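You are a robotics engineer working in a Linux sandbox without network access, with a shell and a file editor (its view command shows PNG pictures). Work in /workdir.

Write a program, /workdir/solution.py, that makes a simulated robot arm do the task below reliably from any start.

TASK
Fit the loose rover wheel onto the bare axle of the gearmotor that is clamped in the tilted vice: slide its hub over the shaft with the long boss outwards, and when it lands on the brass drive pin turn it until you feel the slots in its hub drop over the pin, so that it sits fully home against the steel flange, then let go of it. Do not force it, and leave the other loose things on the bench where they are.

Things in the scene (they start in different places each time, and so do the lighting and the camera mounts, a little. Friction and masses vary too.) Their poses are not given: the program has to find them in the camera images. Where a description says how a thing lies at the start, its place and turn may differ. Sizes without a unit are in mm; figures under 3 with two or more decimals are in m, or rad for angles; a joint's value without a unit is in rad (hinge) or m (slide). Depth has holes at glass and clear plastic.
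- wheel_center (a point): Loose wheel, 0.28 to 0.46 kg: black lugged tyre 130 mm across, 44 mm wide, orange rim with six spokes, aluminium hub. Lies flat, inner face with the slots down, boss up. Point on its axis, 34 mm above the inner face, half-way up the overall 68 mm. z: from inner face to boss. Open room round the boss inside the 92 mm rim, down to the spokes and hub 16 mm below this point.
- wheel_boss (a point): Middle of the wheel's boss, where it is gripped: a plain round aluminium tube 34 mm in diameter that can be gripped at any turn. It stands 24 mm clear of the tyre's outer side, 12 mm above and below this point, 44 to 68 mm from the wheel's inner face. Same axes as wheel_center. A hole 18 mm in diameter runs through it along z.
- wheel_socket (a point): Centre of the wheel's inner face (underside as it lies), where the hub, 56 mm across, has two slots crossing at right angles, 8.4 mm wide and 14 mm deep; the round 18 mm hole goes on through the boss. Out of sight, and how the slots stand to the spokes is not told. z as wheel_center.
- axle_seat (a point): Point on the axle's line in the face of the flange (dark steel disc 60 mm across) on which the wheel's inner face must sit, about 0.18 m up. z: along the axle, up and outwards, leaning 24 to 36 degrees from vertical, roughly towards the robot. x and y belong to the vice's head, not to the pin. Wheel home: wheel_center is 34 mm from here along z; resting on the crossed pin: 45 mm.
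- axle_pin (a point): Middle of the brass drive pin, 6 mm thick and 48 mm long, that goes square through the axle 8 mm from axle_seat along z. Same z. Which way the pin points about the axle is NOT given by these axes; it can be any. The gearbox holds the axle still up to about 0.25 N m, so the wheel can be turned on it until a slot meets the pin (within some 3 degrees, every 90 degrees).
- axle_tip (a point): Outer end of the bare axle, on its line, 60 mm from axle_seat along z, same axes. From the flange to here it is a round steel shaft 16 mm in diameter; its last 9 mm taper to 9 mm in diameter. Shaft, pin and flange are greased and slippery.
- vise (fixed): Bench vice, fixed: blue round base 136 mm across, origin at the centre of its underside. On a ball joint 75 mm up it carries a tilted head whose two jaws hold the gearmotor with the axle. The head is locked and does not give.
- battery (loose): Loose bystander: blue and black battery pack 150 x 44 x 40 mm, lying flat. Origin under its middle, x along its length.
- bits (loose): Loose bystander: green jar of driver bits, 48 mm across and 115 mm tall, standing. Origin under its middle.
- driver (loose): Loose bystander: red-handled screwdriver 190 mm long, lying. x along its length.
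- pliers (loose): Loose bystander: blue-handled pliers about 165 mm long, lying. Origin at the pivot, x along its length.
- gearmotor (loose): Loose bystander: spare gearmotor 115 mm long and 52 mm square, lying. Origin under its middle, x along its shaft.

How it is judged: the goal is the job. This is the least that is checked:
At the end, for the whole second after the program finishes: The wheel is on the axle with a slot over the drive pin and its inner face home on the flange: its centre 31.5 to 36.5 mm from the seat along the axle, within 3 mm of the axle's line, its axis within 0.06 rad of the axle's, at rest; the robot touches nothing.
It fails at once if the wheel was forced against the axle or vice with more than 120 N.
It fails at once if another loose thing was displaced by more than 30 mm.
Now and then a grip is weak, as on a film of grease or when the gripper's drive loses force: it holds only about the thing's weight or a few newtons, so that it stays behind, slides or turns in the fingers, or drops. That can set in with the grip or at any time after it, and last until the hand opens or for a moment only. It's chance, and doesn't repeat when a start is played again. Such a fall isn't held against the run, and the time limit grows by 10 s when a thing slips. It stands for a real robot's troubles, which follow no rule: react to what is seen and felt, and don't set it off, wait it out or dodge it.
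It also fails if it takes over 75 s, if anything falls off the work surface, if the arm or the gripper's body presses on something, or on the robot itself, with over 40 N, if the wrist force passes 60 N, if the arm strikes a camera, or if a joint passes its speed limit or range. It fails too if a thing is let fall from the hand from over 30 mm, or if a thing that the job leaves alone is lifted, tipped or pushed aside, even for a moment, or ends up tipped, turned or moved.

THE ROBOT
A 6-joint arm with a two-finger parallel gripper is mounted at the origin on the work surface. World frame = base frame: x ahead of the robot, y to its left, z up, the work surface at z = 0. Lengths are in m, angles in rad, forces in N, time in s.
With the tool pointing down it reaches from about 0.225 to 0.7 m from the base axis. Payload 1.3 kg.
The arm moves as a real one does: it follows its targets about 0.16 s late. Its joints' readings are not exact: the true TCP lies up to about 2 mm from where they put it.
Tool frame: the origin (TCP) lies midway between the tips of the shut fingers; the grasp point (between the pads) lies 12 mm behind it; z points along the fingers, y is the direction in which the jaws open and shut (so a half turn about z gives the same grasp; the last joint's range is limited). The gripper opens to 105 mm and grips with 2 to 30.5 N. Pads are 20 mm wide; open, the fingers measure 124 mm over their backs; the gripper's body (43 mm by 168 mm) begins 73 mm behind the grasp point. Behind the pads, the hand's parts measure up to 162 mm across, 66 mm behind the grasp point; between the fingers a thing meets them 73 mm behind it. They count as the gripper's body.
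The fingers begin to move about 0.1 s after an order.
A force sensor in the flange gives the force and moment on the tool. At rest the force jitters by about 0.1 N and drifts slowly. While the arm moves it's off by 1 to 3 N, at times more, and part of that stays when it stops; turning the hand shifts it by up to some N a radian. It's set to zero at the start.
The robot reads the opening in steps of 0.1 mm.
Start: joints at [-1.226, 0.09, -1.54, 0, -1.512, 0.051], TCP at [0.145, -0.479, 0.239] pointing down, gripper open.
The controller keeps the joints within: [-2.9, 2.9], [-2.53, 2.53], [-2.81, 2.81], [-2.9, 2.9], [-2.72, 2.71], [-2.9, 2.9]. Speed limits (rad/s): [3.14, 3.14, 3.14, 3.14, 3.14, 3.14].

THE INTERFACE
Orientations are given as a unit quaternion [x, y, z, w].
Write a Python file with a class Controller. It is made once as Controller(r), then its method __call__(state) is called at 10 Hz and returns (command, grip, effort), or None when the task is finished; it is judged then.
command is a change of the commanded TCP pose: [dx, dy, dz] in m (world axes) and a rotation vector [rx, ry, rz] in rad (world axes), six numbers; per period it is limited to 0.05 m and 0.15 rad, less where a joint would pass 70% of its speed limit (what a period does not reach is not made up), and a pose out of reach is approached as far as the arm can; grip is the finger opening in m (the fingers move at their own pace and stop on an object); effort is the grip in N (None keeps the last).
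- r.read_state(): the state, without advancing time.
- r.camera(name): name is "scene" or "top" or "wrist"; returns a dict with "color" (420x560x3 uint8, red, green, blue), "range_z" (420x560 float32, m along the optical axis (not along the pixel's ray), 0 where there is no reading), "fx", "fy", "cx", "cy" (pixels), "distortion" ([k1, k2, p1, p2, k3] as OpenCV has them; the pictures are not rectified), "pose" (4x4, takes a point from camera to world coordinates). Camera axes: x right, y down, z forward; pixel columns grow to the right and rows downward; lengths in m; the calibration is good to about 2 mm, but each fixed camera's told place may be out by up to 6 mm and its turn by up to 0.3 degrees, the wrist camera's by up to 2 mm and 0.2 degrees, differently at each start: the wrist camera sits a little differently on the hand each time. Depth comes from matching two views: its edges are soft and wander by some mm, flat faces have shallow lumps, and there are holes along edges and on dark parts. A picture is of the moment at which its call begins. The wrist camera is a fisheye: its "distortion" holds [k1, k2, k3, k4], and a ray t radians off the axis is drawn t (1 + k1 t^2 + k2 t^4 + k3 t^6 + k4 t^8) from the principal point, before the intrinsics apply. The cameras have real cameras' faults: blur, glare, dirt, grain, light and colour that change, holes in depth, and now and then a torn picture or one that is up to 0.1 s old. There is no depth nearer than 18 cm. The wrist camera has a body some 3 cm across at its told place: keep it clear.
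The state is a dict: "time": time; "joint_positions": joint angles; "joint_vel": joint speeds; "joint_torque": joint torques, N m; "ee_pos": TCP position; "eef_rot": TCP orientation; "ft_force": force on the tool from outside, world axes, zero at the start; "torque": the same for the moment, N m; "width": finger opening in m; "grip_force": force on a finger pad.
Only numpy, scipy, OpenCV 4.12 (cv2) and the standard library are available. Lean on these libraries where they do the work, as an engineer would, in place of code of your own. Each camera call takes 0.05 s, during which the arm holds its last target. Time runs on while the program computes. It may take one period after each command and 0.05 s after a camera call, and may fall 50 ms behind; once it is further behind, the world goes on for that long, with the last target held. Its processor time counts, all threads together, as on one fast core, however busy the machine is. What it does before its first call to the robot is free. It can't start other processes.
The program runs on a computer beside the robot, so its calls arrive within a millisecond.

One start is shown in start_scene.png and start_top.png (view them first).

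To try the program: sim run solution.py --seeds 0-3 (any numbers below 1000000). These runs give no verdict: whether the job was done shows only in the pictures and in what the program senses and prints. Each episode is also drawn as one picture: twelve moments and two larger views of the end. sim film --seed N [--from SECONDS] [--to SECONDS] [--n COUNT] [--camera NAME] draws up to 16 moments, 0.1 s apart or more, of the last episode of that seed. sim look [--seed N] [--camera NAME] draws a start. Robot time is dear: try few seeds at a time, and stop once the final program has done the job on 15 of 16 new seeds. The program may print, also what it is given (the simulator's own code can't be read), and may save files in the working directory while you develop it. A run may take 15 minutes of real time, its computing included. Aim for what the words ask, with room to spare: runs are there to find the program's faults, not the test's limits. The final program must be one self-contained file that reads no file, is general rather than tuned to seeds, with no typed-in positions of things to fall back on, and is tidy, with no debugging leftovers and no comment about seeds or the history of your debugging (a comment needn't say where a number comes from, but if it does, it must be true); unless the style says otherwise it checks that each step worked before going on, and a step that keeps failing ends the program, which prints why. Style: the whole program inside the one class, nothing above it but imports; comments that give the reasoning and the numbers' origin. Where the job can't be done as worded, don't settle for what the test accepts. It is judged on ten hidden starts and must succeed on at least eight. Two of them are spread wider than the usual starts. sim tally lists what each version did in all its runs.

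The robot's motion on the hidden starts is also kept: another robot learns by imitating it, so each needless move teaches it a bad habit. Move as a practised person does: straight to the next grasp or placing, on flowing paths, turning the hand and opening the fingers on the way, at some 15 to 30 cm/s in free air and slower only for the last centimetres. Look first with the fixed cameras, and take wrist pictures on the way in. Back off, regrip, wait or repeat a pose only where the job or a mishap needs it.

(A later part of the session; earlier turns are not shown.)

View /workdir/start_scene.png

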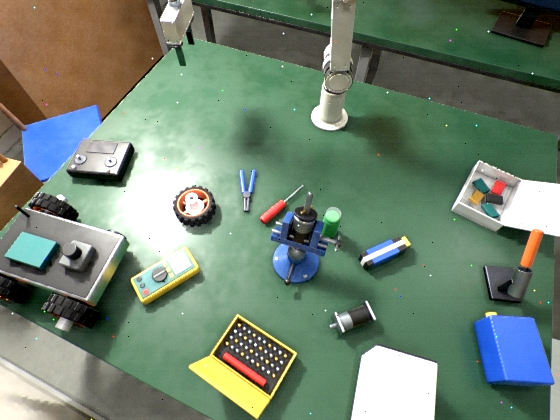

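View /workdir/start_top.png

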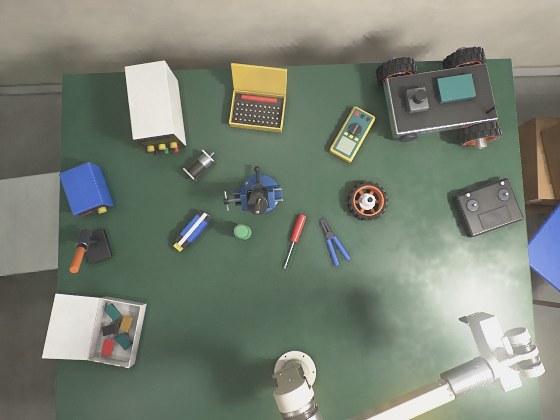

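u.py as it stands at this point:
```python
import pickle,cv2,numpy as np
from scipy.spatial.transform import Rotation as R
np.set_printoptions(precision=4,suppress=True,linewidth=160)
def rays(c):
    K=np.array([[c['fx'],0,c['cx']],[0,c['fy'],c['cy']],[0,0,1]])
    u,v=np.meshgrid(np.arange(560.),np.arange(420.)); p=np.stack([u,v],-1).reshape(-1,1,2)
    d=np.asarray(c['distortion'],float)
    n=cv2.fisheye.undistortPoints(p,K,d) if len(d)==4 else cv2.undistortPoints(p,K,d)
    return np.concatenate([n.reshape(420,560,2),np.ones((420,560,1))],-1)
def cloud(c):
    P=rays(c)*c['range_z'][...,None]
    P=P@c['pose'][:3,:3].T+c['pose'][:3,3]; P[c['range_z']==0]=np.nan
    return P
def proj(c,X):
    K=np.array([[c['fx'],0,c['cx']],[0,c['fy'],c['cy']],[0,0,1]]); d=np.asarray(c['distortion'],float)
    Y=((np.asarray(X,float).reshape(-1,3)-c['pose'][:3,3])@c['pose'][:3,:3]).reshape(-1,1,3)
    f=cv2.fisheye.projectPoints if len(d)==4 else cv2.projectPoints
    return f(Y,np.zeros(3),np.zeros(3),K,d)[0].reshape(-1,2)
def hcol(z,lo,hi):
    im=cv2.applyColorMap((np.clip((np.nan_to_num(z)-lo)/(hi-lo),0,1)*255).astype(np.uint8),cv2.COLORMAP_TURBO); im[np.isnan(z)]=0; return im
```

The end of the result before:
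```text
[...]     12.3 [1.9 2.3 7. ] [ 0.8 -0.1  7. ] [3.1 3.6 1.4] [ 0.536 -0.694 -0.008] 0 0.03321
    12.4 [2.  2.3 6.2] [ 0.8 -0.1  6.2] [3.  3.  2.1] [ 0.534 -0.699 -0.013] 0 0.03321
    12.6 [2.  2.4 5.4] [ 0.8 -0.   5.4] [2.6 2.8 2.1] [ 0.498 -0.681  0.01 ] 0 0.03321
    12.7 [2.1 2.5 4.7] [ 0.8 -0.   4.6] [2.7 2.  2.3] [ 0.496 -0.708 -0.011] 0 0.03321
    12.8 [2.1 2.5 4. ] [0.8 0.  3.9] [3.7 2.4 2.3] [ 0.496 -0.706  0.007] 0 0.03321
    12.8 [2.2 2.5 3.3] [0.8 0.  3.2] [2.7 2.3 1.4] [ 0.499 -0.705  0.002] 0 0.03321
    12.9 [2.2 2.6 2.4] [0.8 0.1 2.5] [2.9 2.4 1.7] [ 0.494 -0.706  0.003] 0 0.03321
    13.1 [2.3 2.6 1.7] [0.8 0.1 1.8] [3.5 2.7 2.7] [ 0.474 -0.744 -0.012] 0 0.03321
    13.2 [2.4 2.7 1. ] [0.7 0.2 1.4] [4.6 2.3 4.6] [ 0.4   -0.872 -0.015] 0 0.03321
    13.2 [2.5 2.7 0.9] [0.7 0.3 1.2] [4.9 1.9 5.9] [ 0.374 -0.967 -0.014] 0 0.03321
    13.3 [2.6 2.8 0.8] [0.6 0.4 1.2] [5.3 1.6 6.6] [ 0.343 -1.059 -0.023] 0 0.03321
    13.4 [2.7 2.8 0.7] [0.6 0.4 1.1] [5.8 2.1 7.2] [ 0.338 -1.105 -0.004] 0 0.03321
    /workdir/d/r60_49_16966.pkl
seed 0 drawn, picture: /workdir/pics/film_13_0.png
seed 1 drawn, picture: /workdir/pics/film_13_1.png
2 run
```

View /workdir/pics/film_13_0.png

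```bash
cd /workdir; cat > w.py <<'E'
from u import *
import sys
d=pickle.load(open(sys.argv[1],'rb'))
W=[p for p in d['pics'] if p[0]=='wrist']
idx=np.unique(np.linspace(1,len(W)-1,12).round().astype(int)) if len(sys.argv)<3 else eval(sys.argv[2])
im=[]
for i in idx:
    a=W[i][2]['color'][...,::-1].copy(); cv2.putText(a,f"{i} {W[i][1]['time']:.2f}",(5,410),0,.7,(0,0,255),2); im.append(a)
while len(im)%3: im.append(im[0]*0)
cv2.imwrite('a.png',np.vstack([np.hstack(im[i:i+3]) for i in range(0,len(im),3)]))
E
python3 w.py d/r58_59_*.pkl "[2,4,5,8,11,14,17,20,-5,-3,-2,-1]"; cat > l.py <<'E'
from u import *
import sys
d=pickle.load(open(sys.argv[1],'rb'))
p=d['log'][0][0]['ee_pos'].copy();Q=R.from_quat(d['log'][0][0]['eef_rot'])
for st,c in d['log'][:-1]:
  if float(sys.argv[2])<=st['time']<=float(sys.argv[3]):
    print(f"{st['time']:.2f}",st['ee_pos'],((st['ee_pos']-p)*1e3).round(1),(c[0][:3]*1e3).round(1),np.linalg.norm(c[0][3:]).round(3),st['ft_force'].round(1),st['torque'].round(2),round(st['width'],4),round(st['grip_force'],1),st['joint_positions'][5].round(2))
  p+=c[0][:3]
E
python3 l.py d/r58_59_*.pkl 0 7.8
```

View /workdir/a.png

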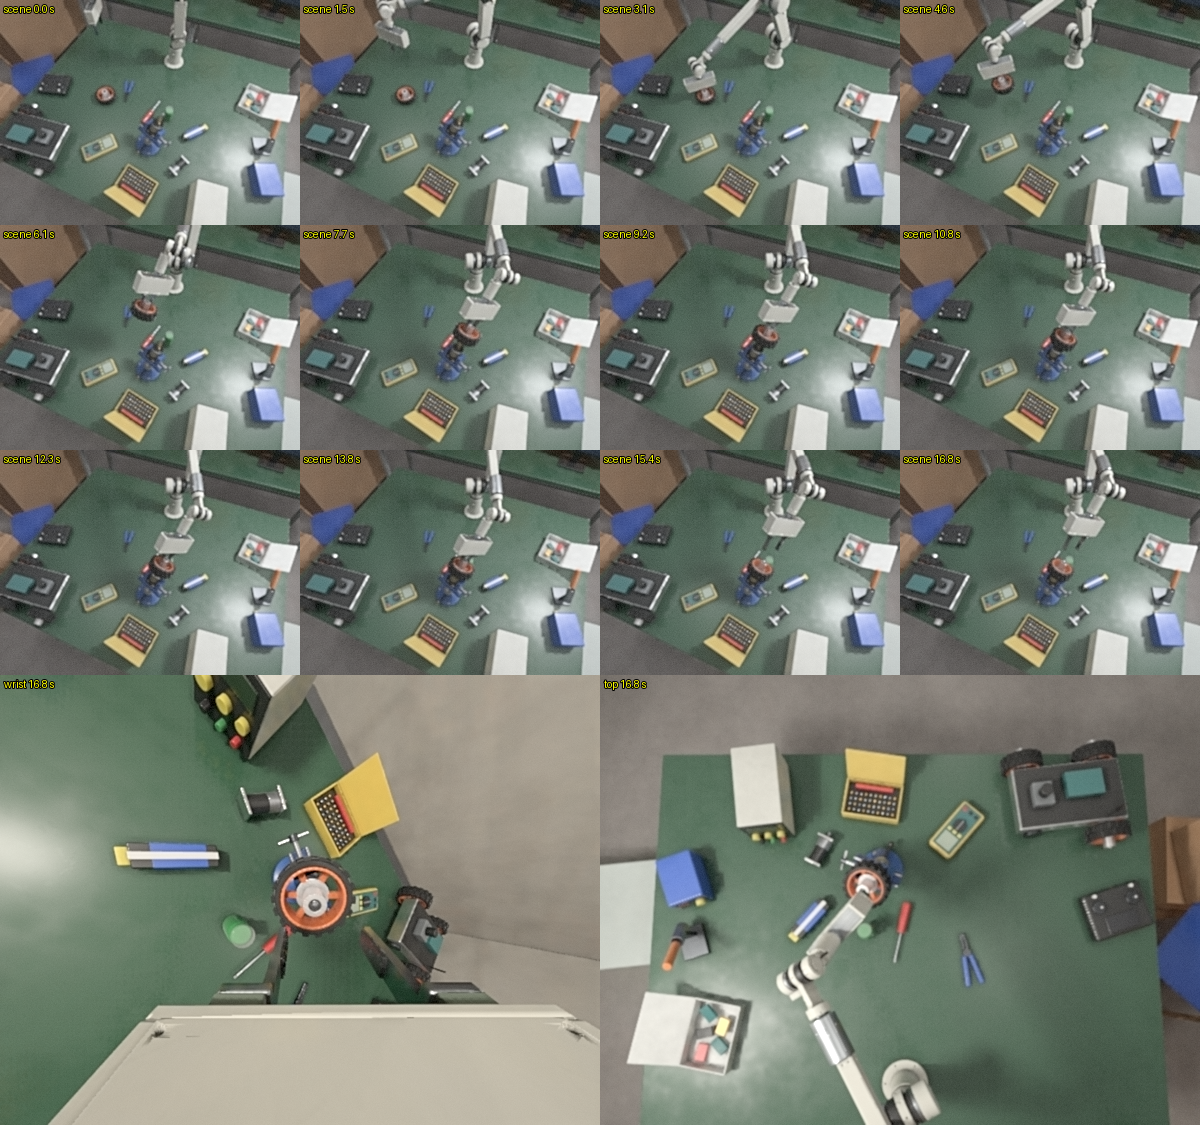

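```text
0.00 [ 0.1446 -0.4779  0.2372] [0. 0. 0.] [6.2 3.3 0.2] 0.005 [0. 0. 0.] [-0. -0.  0.] 0.105 0.0 0.05
0.38 [ 0.1448 -0.4779  0.2372] [-6.  -3.3 -0.2] [14.   7.6  0.5] 0.025 [-0.6  0.1  0.7] [ 0.    0.02 -0.  ] 0.105 0.0 0.05
0.47 [ 0.149  -0.4765  0.2382] [-15.7  -9.4   0.2] [18.4 10.2  0.3] 0.073 [-0.1 -0.5 -1.3] [-0.02  0.06  0.  ] 0.091 0.0 0.06
0.57 [ 0.1599 -0.4713  0.2393] [-23.3 -14.4   1. ] [20.6 11.5  0.1] 0.132 [-2.1  1.4 -2.2] [ 0.03  0.06 -0.  ] 0.0692 0.0 0.06
0.68 [ 0.1759 -0.4627  0.2397] [-27.8 -17.3   1.3] [19.2 10.7 -0. ] 0.133 [-3.3  0.8 -0.1] [0.01 0.08 0.01] 0.0594 0.0 0.04
0.78 [ 0.1948 -0.4523  0.24  ] [-28.2 -17.7   1.6] [19.4 10.8 -0.1] 0.136 [-3.7  0.5  0.7] [-0.    0.1   0.01] 0.0582 0.0 -0.02
0.88 [ 0.2142 -0.4415  0.2401] [-28.2 -17.7   1.9] [19.4 10.7 -0.3] 0.137 [-2.6  0.2 -1.1] [0.04 0.09 0.01] 0.0581 0.0 -0.1
0.97 [ 0.2336 -0.4307  0.24  ] [-28.1 -17.6   2.1] [19.4 10.6 -0.5] 0.137 [-4.6 -0.5 -0.6] [ 0.02  0.1  -0.01] 0.0581 0.0 -0.18
1.07 [ 0.2529 -0.4197  0.24  ] [-28.3 -17.2   2.6] [19.5 10.5 -0.8] 0.136 [-4.1  1.2 -0.1] [-0.02  0.15  0.01] 0.0581 0.0 -0.27
1.18 [ 0.2715 -0.4079  0.24  ] [-29.1 -15.9   3.4] [19.7 10.2 -1.2] 0.136 [-4.  -1.6 -0.1] [-0.03  0.13  0.03] 0.0581 0.0 -0.36
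1.27 [ 0.2904 -0.3967  0.2395] [-29.9 -14.8   4.1] [19.8 10.1 -1.6] 0.136 [-5.9 -1.1  0.1] [-0.04  0.17  0.  ] 0.0581 0.0 -0.46
1.38 [ 0.3097 -0.3861  0.2386] [-30.4 -14.3   4.8] [19.8 10.1 -2.1] 0.136 [-5.8  0.1 -2.1] [-0.08  0.2   0.04] 0.0581 0.0 -0.55
1.48 [ 0.3294 -0.376   0.2373] [-30.5 -14.3   5.6] [19.7 10.2 -2.7] 0.135 [-6.3 -1.7 -0.1] [-0.08  0.24  0.05] 0.0581 0.0 -0.64
1.57 [ 0.349  -0.3659  0.2355] [-30.5 -14.5   6.5] [19.5 10.3 -3.5] 0.135 [-7.1 -2.2 -0.1] [-0.1   0.22  0.06] 0.0581 0.0 -0.73
1.68 [ 0.3687 -0.3558  0.2331] [-30.4 -14.6   7.7] [19.3 10.2 -4.8] 0.135 [-7.3 -4.4 -0.1] [-0.14  0.26  0.07] 0.0581 0.0 -0.83
1.77 [ 0.3882 -0.3457  0.2301] [-30.1 -14.7   9.4] [18.9 10.1 -6.8] 0.136 [-7.6 -2.6 -0.6] [-0.17  0.25  0.06] 0.0581 0.0 -0.93
1.88 [ 0.4076 -0.3355  0.2259] [-29.7 -14.7  12.1] [ 24.3  13.1 -18.5] 0.149 [-6.5 -5.2 -0.1] [-0.18  0.23  0.08] 0.0581 0.0 -1.02
2.02 [ 0.4324 -0.3224  0.2175] [-29.2 -14.6  22.2] [  5.9   2.3 -44.2] 0.05 [-6.2 -5.4 -0.9] [-0.18  0.23  0.09] 0.0581 0.0 -1.15
2.17 [ 0.4557 -0.3113  0.2003] [-11.7  -5.7  49.3] [  0.4  -0.  -41.5] 0.005 [-8.4 -6.1  0.2] [-0.2   0.25  0.09] 0.0581 0.0 -1.25
2.33 [ 0.4672 -0.3075  0.165 ] [-0.6 -2.  55.5] [ -1.3  -0.2 -34.8] 0.005 [-6.5 -5.8  0.9] [-0.24  0.23  0.09] 0.0581 0.0 -1.3
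2.48 [ 0.469  -0.3065  0.1237] [ 2.5 -0.8 49. ] [ -0.9  -0.2 -18.7] 0.006 [-7.5 -6.8 -0.5] [-0.26  0.25  0.07] 0.0581 0.0 -1.32
2.58 [ 0.4692 -0.3067  0.0974] [ 3.6 -0.7 41.3] [ -1.1  -0.1 -12.7] 0.005 [-7.4 -7.7  0.4] [-0.24  0.24  0.09] 0.0581 0.0 -1.32
2.67 [ 0.468  -0.306   0.0738] [ 3.5  0.1 30.5] [-0.7 -0.3 -8.5] 0.004 [-6.4 -6.4 -1. ] [-0.25  0.25  0.09] 0.0581 0.0 -1.32
2.77 [ 0.4673 -0.3055  0.0574] [ 3.5  0.8 22.5] [-0.5 -0.4 -5.5] 0.003 [-6.3 -6.3 -1.8] [-0.23  0.26  0.09] 0.0581 0.0 -1.32
2.88 [ 0.4665 -0.3058  0.0454] [ 3.2  0.9 16. ] [-0.4 -0.3 -2.5] 0.002 [-6.1 -7.4 -0.6] [-0.24  0.22  0.1 ] 0.0581 0.0 -1.31
2.98 [ 0.4652 -0.3065  0.0368] [2.2 0.5 9.9] [0. 0. 0.] 0.0 [-6.5 -6.8 -0.5] [-0.23  0.24  0.09] 0.0581 0.0 -1.31
3.08 [ 0.4641 -0.3072  0.0317] [ 1.2 -0.2  4.8] [0. 0. 0.] 0.0 [-5.9 -6.5 -0.3] [-0.23  0.22  0.06] 0.0581 0.0 -1.31
3.17 [ 0.4636 -0.3076  0.0297] [ 0.7 -0.6  2.8] [0. 0. 0.] 0.0 [-6.8 -7.4 -0.6] [-0.24  0.24  0.1 ] 0.0439 0.0 -1.31
3.27 [ 0.4633 -0.3074  0.0292] [ 0.4 -0.4  2.3] [0. 0. 0.] 0.0 [-8.2 -5.4  3. ] [-0.01  0.45  0.11] 0.0333 30.0 -1.31
3.38 [ 0.4633 -0.3074  0.0292] [ 0.4 -0.4  2.3] [0. 0. 0.] 0.0 [-9.3 -5.   4.2] [0.14 0.63 0.11] 0.0333 30.0 -1.31
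3.48 [ 0.4633 -0.3074  0.0292] [ 0.4 -0.4  2.3] [0. 0. 0.] 0.0 [-9.8 -4.   5.1] [0.28 0.72 0.13] 0.0333 30.0 -1.31
3.58 [ 0.4633 -0.3074  0.0292] [ 0.4 -0.4  2.3] [0. 0. 0.] 0.0 [-10.5  -3.4   6.2] [0.38 0.8  0.14] 0.0333 30.0 -1.31
3.67 [ 0.4633 -0.3074  0.0292] [ 0.4 -0.4  2.3] [0. 0. 0.] 0.0 [-10.3  -3.1   6.1] [0.39 0.79 0.13] 0.0333 30.0 -1.31
3.77 [ 0.4633 -0.3074  0.0292] [ 0.4 -0.4  2.3] [ 0.3  0.3 18.1] 0.002 [-10.4  -3.3   6.2] [0.37 0.8  0.14] 0.0333 30.0 -1.31
3.98 [ 0.4633 -0.3074  0.0292] [  0.   -0.7 -15.8] [ 0.3  1.8 36.5] 0.002 [-6.8 -5.7  2.9] [-0.04  0.2   0.14] 0.0333 30.0 -1.31
4.12 [ 0.4583 -0.3046  0.0365] [ -5.3   0.3 -45. ] [ 1.9  3.6 40. ] 0.006 [-7.  -8.5 -6.2] [-0.27  0.28  0.09] 0.0333 30.0 -1.31
4.28 [ 0.4596 -0.3053  0.0697] [ -5.8  -3.9 -51.9] [ 1.3  7.5 37.8] 0.004 [-6.4 -7.4 -3.4] [-0.29  0.22  0.1 ] 0.0333 30.0 -1.3
4.42 [ 0.4618 -0.303   0.1085] [ -4.9  -9.2 -50.8] [ 0.8 11.8 34.9] 0.002 [-7.5 -7.4 -4.2] [-0.3   0.2   0.09] 0.0333 30.0 -1.29
4.58 [ 0.4637 -0.2964  0.1465] [ -3.9 -14.4 -47.8] [ 0.5 16.5 31.6] 0.012 [-6.7 -7.1 -5.1] [-0.3   0.22  0.08] 0.0333 30.0 -1.28
4.72 [ 0.4651 -0.2856  0.1818] [ -3.  -20.1 -44. ] [ 0.4 21.7 27.3] 0.047 [-6.7 -7.7 -4.3] [-0.33  0.24  0.1 ] 0.0333 30.0 -1.27
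4.88 [ 0.4664 -0.2702  0.214 ] [ -2.  -26.4 -39.1] [ 0.3 26.9 21.7] 0.066 [-6.5 -8.7 -4.4] [-0.32  0.25  0.08] 0.0333 30.0 -1.24
5.03 [ 0.4691 -0.2501  0.2456] [  0.3 -33.2 -29.2] [-0.2 31.2 14.1] 0.066 [-5.6 -8.7 -3.7] [-0.36  0.26  0.05] 0.0333 30.0 -1.21
5.17 [ 0.4691 -0.2238  0.2682] [  0.6 -38.1 -20.7] [ 0.1 33.5  7.8] 0.066 [ -7.4 -10.8  -5. ] [-0.33  0.35  0.04] 0.0333 30.0 -1.17
5.33 [ 0.4691 -0.1935  0.2838] [  0.4 -41.3 -12.8] [ 0.4 34.3  3.2] 0.065 [-7.4 -8.2 -5.8] [-0.3   0.44  0.  ] 0.0333 30.0 -1.11
5.47 [ 0.4691 -0.1605  0.2929] [ -0.  -42.6  -7. ] [ 1.1 34.   2.6] 0.064 [-6.7 -8.7 -4.2] [-0.25  0.48 -0.03] 0.0333 30.0 -1.04
5.62 [ 0.4694 -0.1265  0.2972] [ -0.8 -42.6  -5.3] [ 5.2 30.3  0.8] 0.052 [-6.9 -8.  -5.2] [-0.24  0.55 -0.03] 0.0333 30.0 -0.95
5.78 [ 0.4705 -0.0928  0.2997] [ -4.9 -39.2  -3.5] [ 2.6 33.2  1.5] 0.067 [-6.5 -9.6 -4.8] [-0.18  0.66 -0.08] 0.0333 30.0 -0.86
5.92 [ 0.4746 -0.0618  0.3011] [ -3.4 -41.3  -3.7] [ 4.8 33.   2. ] 0.059 [-5.  -8.4 -3.5] [-0.18  0.65 -0.09] 0.0333 30.0 -0.75
6.08 [ 0.4778 -0.0294  0.3021] [ -5.  -41.9  -4.7] [ 6.7 32.7  1.3] 0.038 [-6.6 -7.3 -5.3] [-0.14  0.76 -0.1 ] 0.0333 30.0 -0.63
6.22 [0.4822 0.0035 0.3039] [ -7.3 -41.7  -4.2] [ 9.4 32.  -0.8] 0.003 [ -7.8 -10.5  -5.7] [-0.12  0.82 -0.15] 0.0333 30.0 -0.51
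6.38 [0.4877 0.0361 0.3076] [-11.2 -41.2   0.4] [12.2 28.  -5.2] 0.007 [-5.4 -8.9 -5.7] [-0.13  0.79 -0.16] 0.0333 30.0 -0.4
6.53 [0.4962 0.0679 0.3048] [-14.9 -37.4   2.7] [12.3 18.7 -7.9] 0.007 [ -7.2 -10.2  -6.4] [-0.09  0.88 -0.16] 0.0333 30.0 -0.31
6.67 [0.5079 0.0962 0.3011] [-15.5 -27.8   6.9] [ 10.5   7.5 -11.3] 0.005 [-6.3 -8.1 -5.2] [-0.03  0.87 -0.11] 0.0333 30.0 -0.25
6.83 [0.5194 0.1158 0.2933] [-14.5 -15.6  10.5] [ 6.3 -1.6 -9.2] 0.003 [-4.7 -7.8 -5.4] [-0.02  0.81 -0.09] 0.0333 30.0 -0.21
6.97 [0.53   0.1256 0.283 ] [-10.2  -4.3   9.4] [ 1.1 -3.2 -2.6] 0.002 [-5.9 -7.4 -5.2] [-0.    0.81 -0.1 ] 0.0333 30.0 -0.2
7.12 [0.5372 0.1288 0.2751] [-4.1  2.1  4.1] [-0.3 -3.4 -1. ] 0.003 [-6.2 -7.  -4.8] [ 0.01  0.82 -0.08] 0.0333 30.0 -0.19
7.22 [0.5398 0.127  0.2731] [-1.3  3.7  3.1] [-0.5 -2.3 -1. ] 0.002 [-5.5 -7.4 -6.2] [-0.03  0.8  -0.1 ] 0.0333 30.0 -0.19
7.33 [0.5413 0.1245 0.273 ] [0.7 3.5 3.9] [-0.6 -1.7 -1.2] 0.002 [-5.3 -7.9 -6. ] [-0.05  0.8  -0.11] 0.0333 30.0 -0.2
7.42 [0.5421 0.1223 0.2725] [2.1 3.  4.7] [ 0.5 -0.2 -0.8] 0.0 [-6.  -7.4 -6. ] [-0.04  0.77 -0.08] 0.0333 30.0 -0.2
7.53 [0.5416 0.1202 0.2698] [1.1 1.2 2.8] [ 0.5 -0.2 -0.8] 0.0 [-5.2 -7.1 -5.7] [-0.04  0.77 -0.09] 0.0333 30.0 -0.21
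7.62 [0.5413 0.1191 0.2678] [0.3 0.2 1.6] [ 0.5 -0.2 -0.8] 0.0 [-5.6 -7.1 -6.8] [-0.04  0.8  -0.1 ] 0.0333 30.0 -0.21
7.72 [0.5414 0.1186 0.267 ] [-0.1 -0.1  1.6] [ 0.5 -0.2 -0.8] 0.0 [-5.7 -7.1 -6.3] [-0.01  0.81 -0.1 ] 0.0333 30.0 -0.21
```

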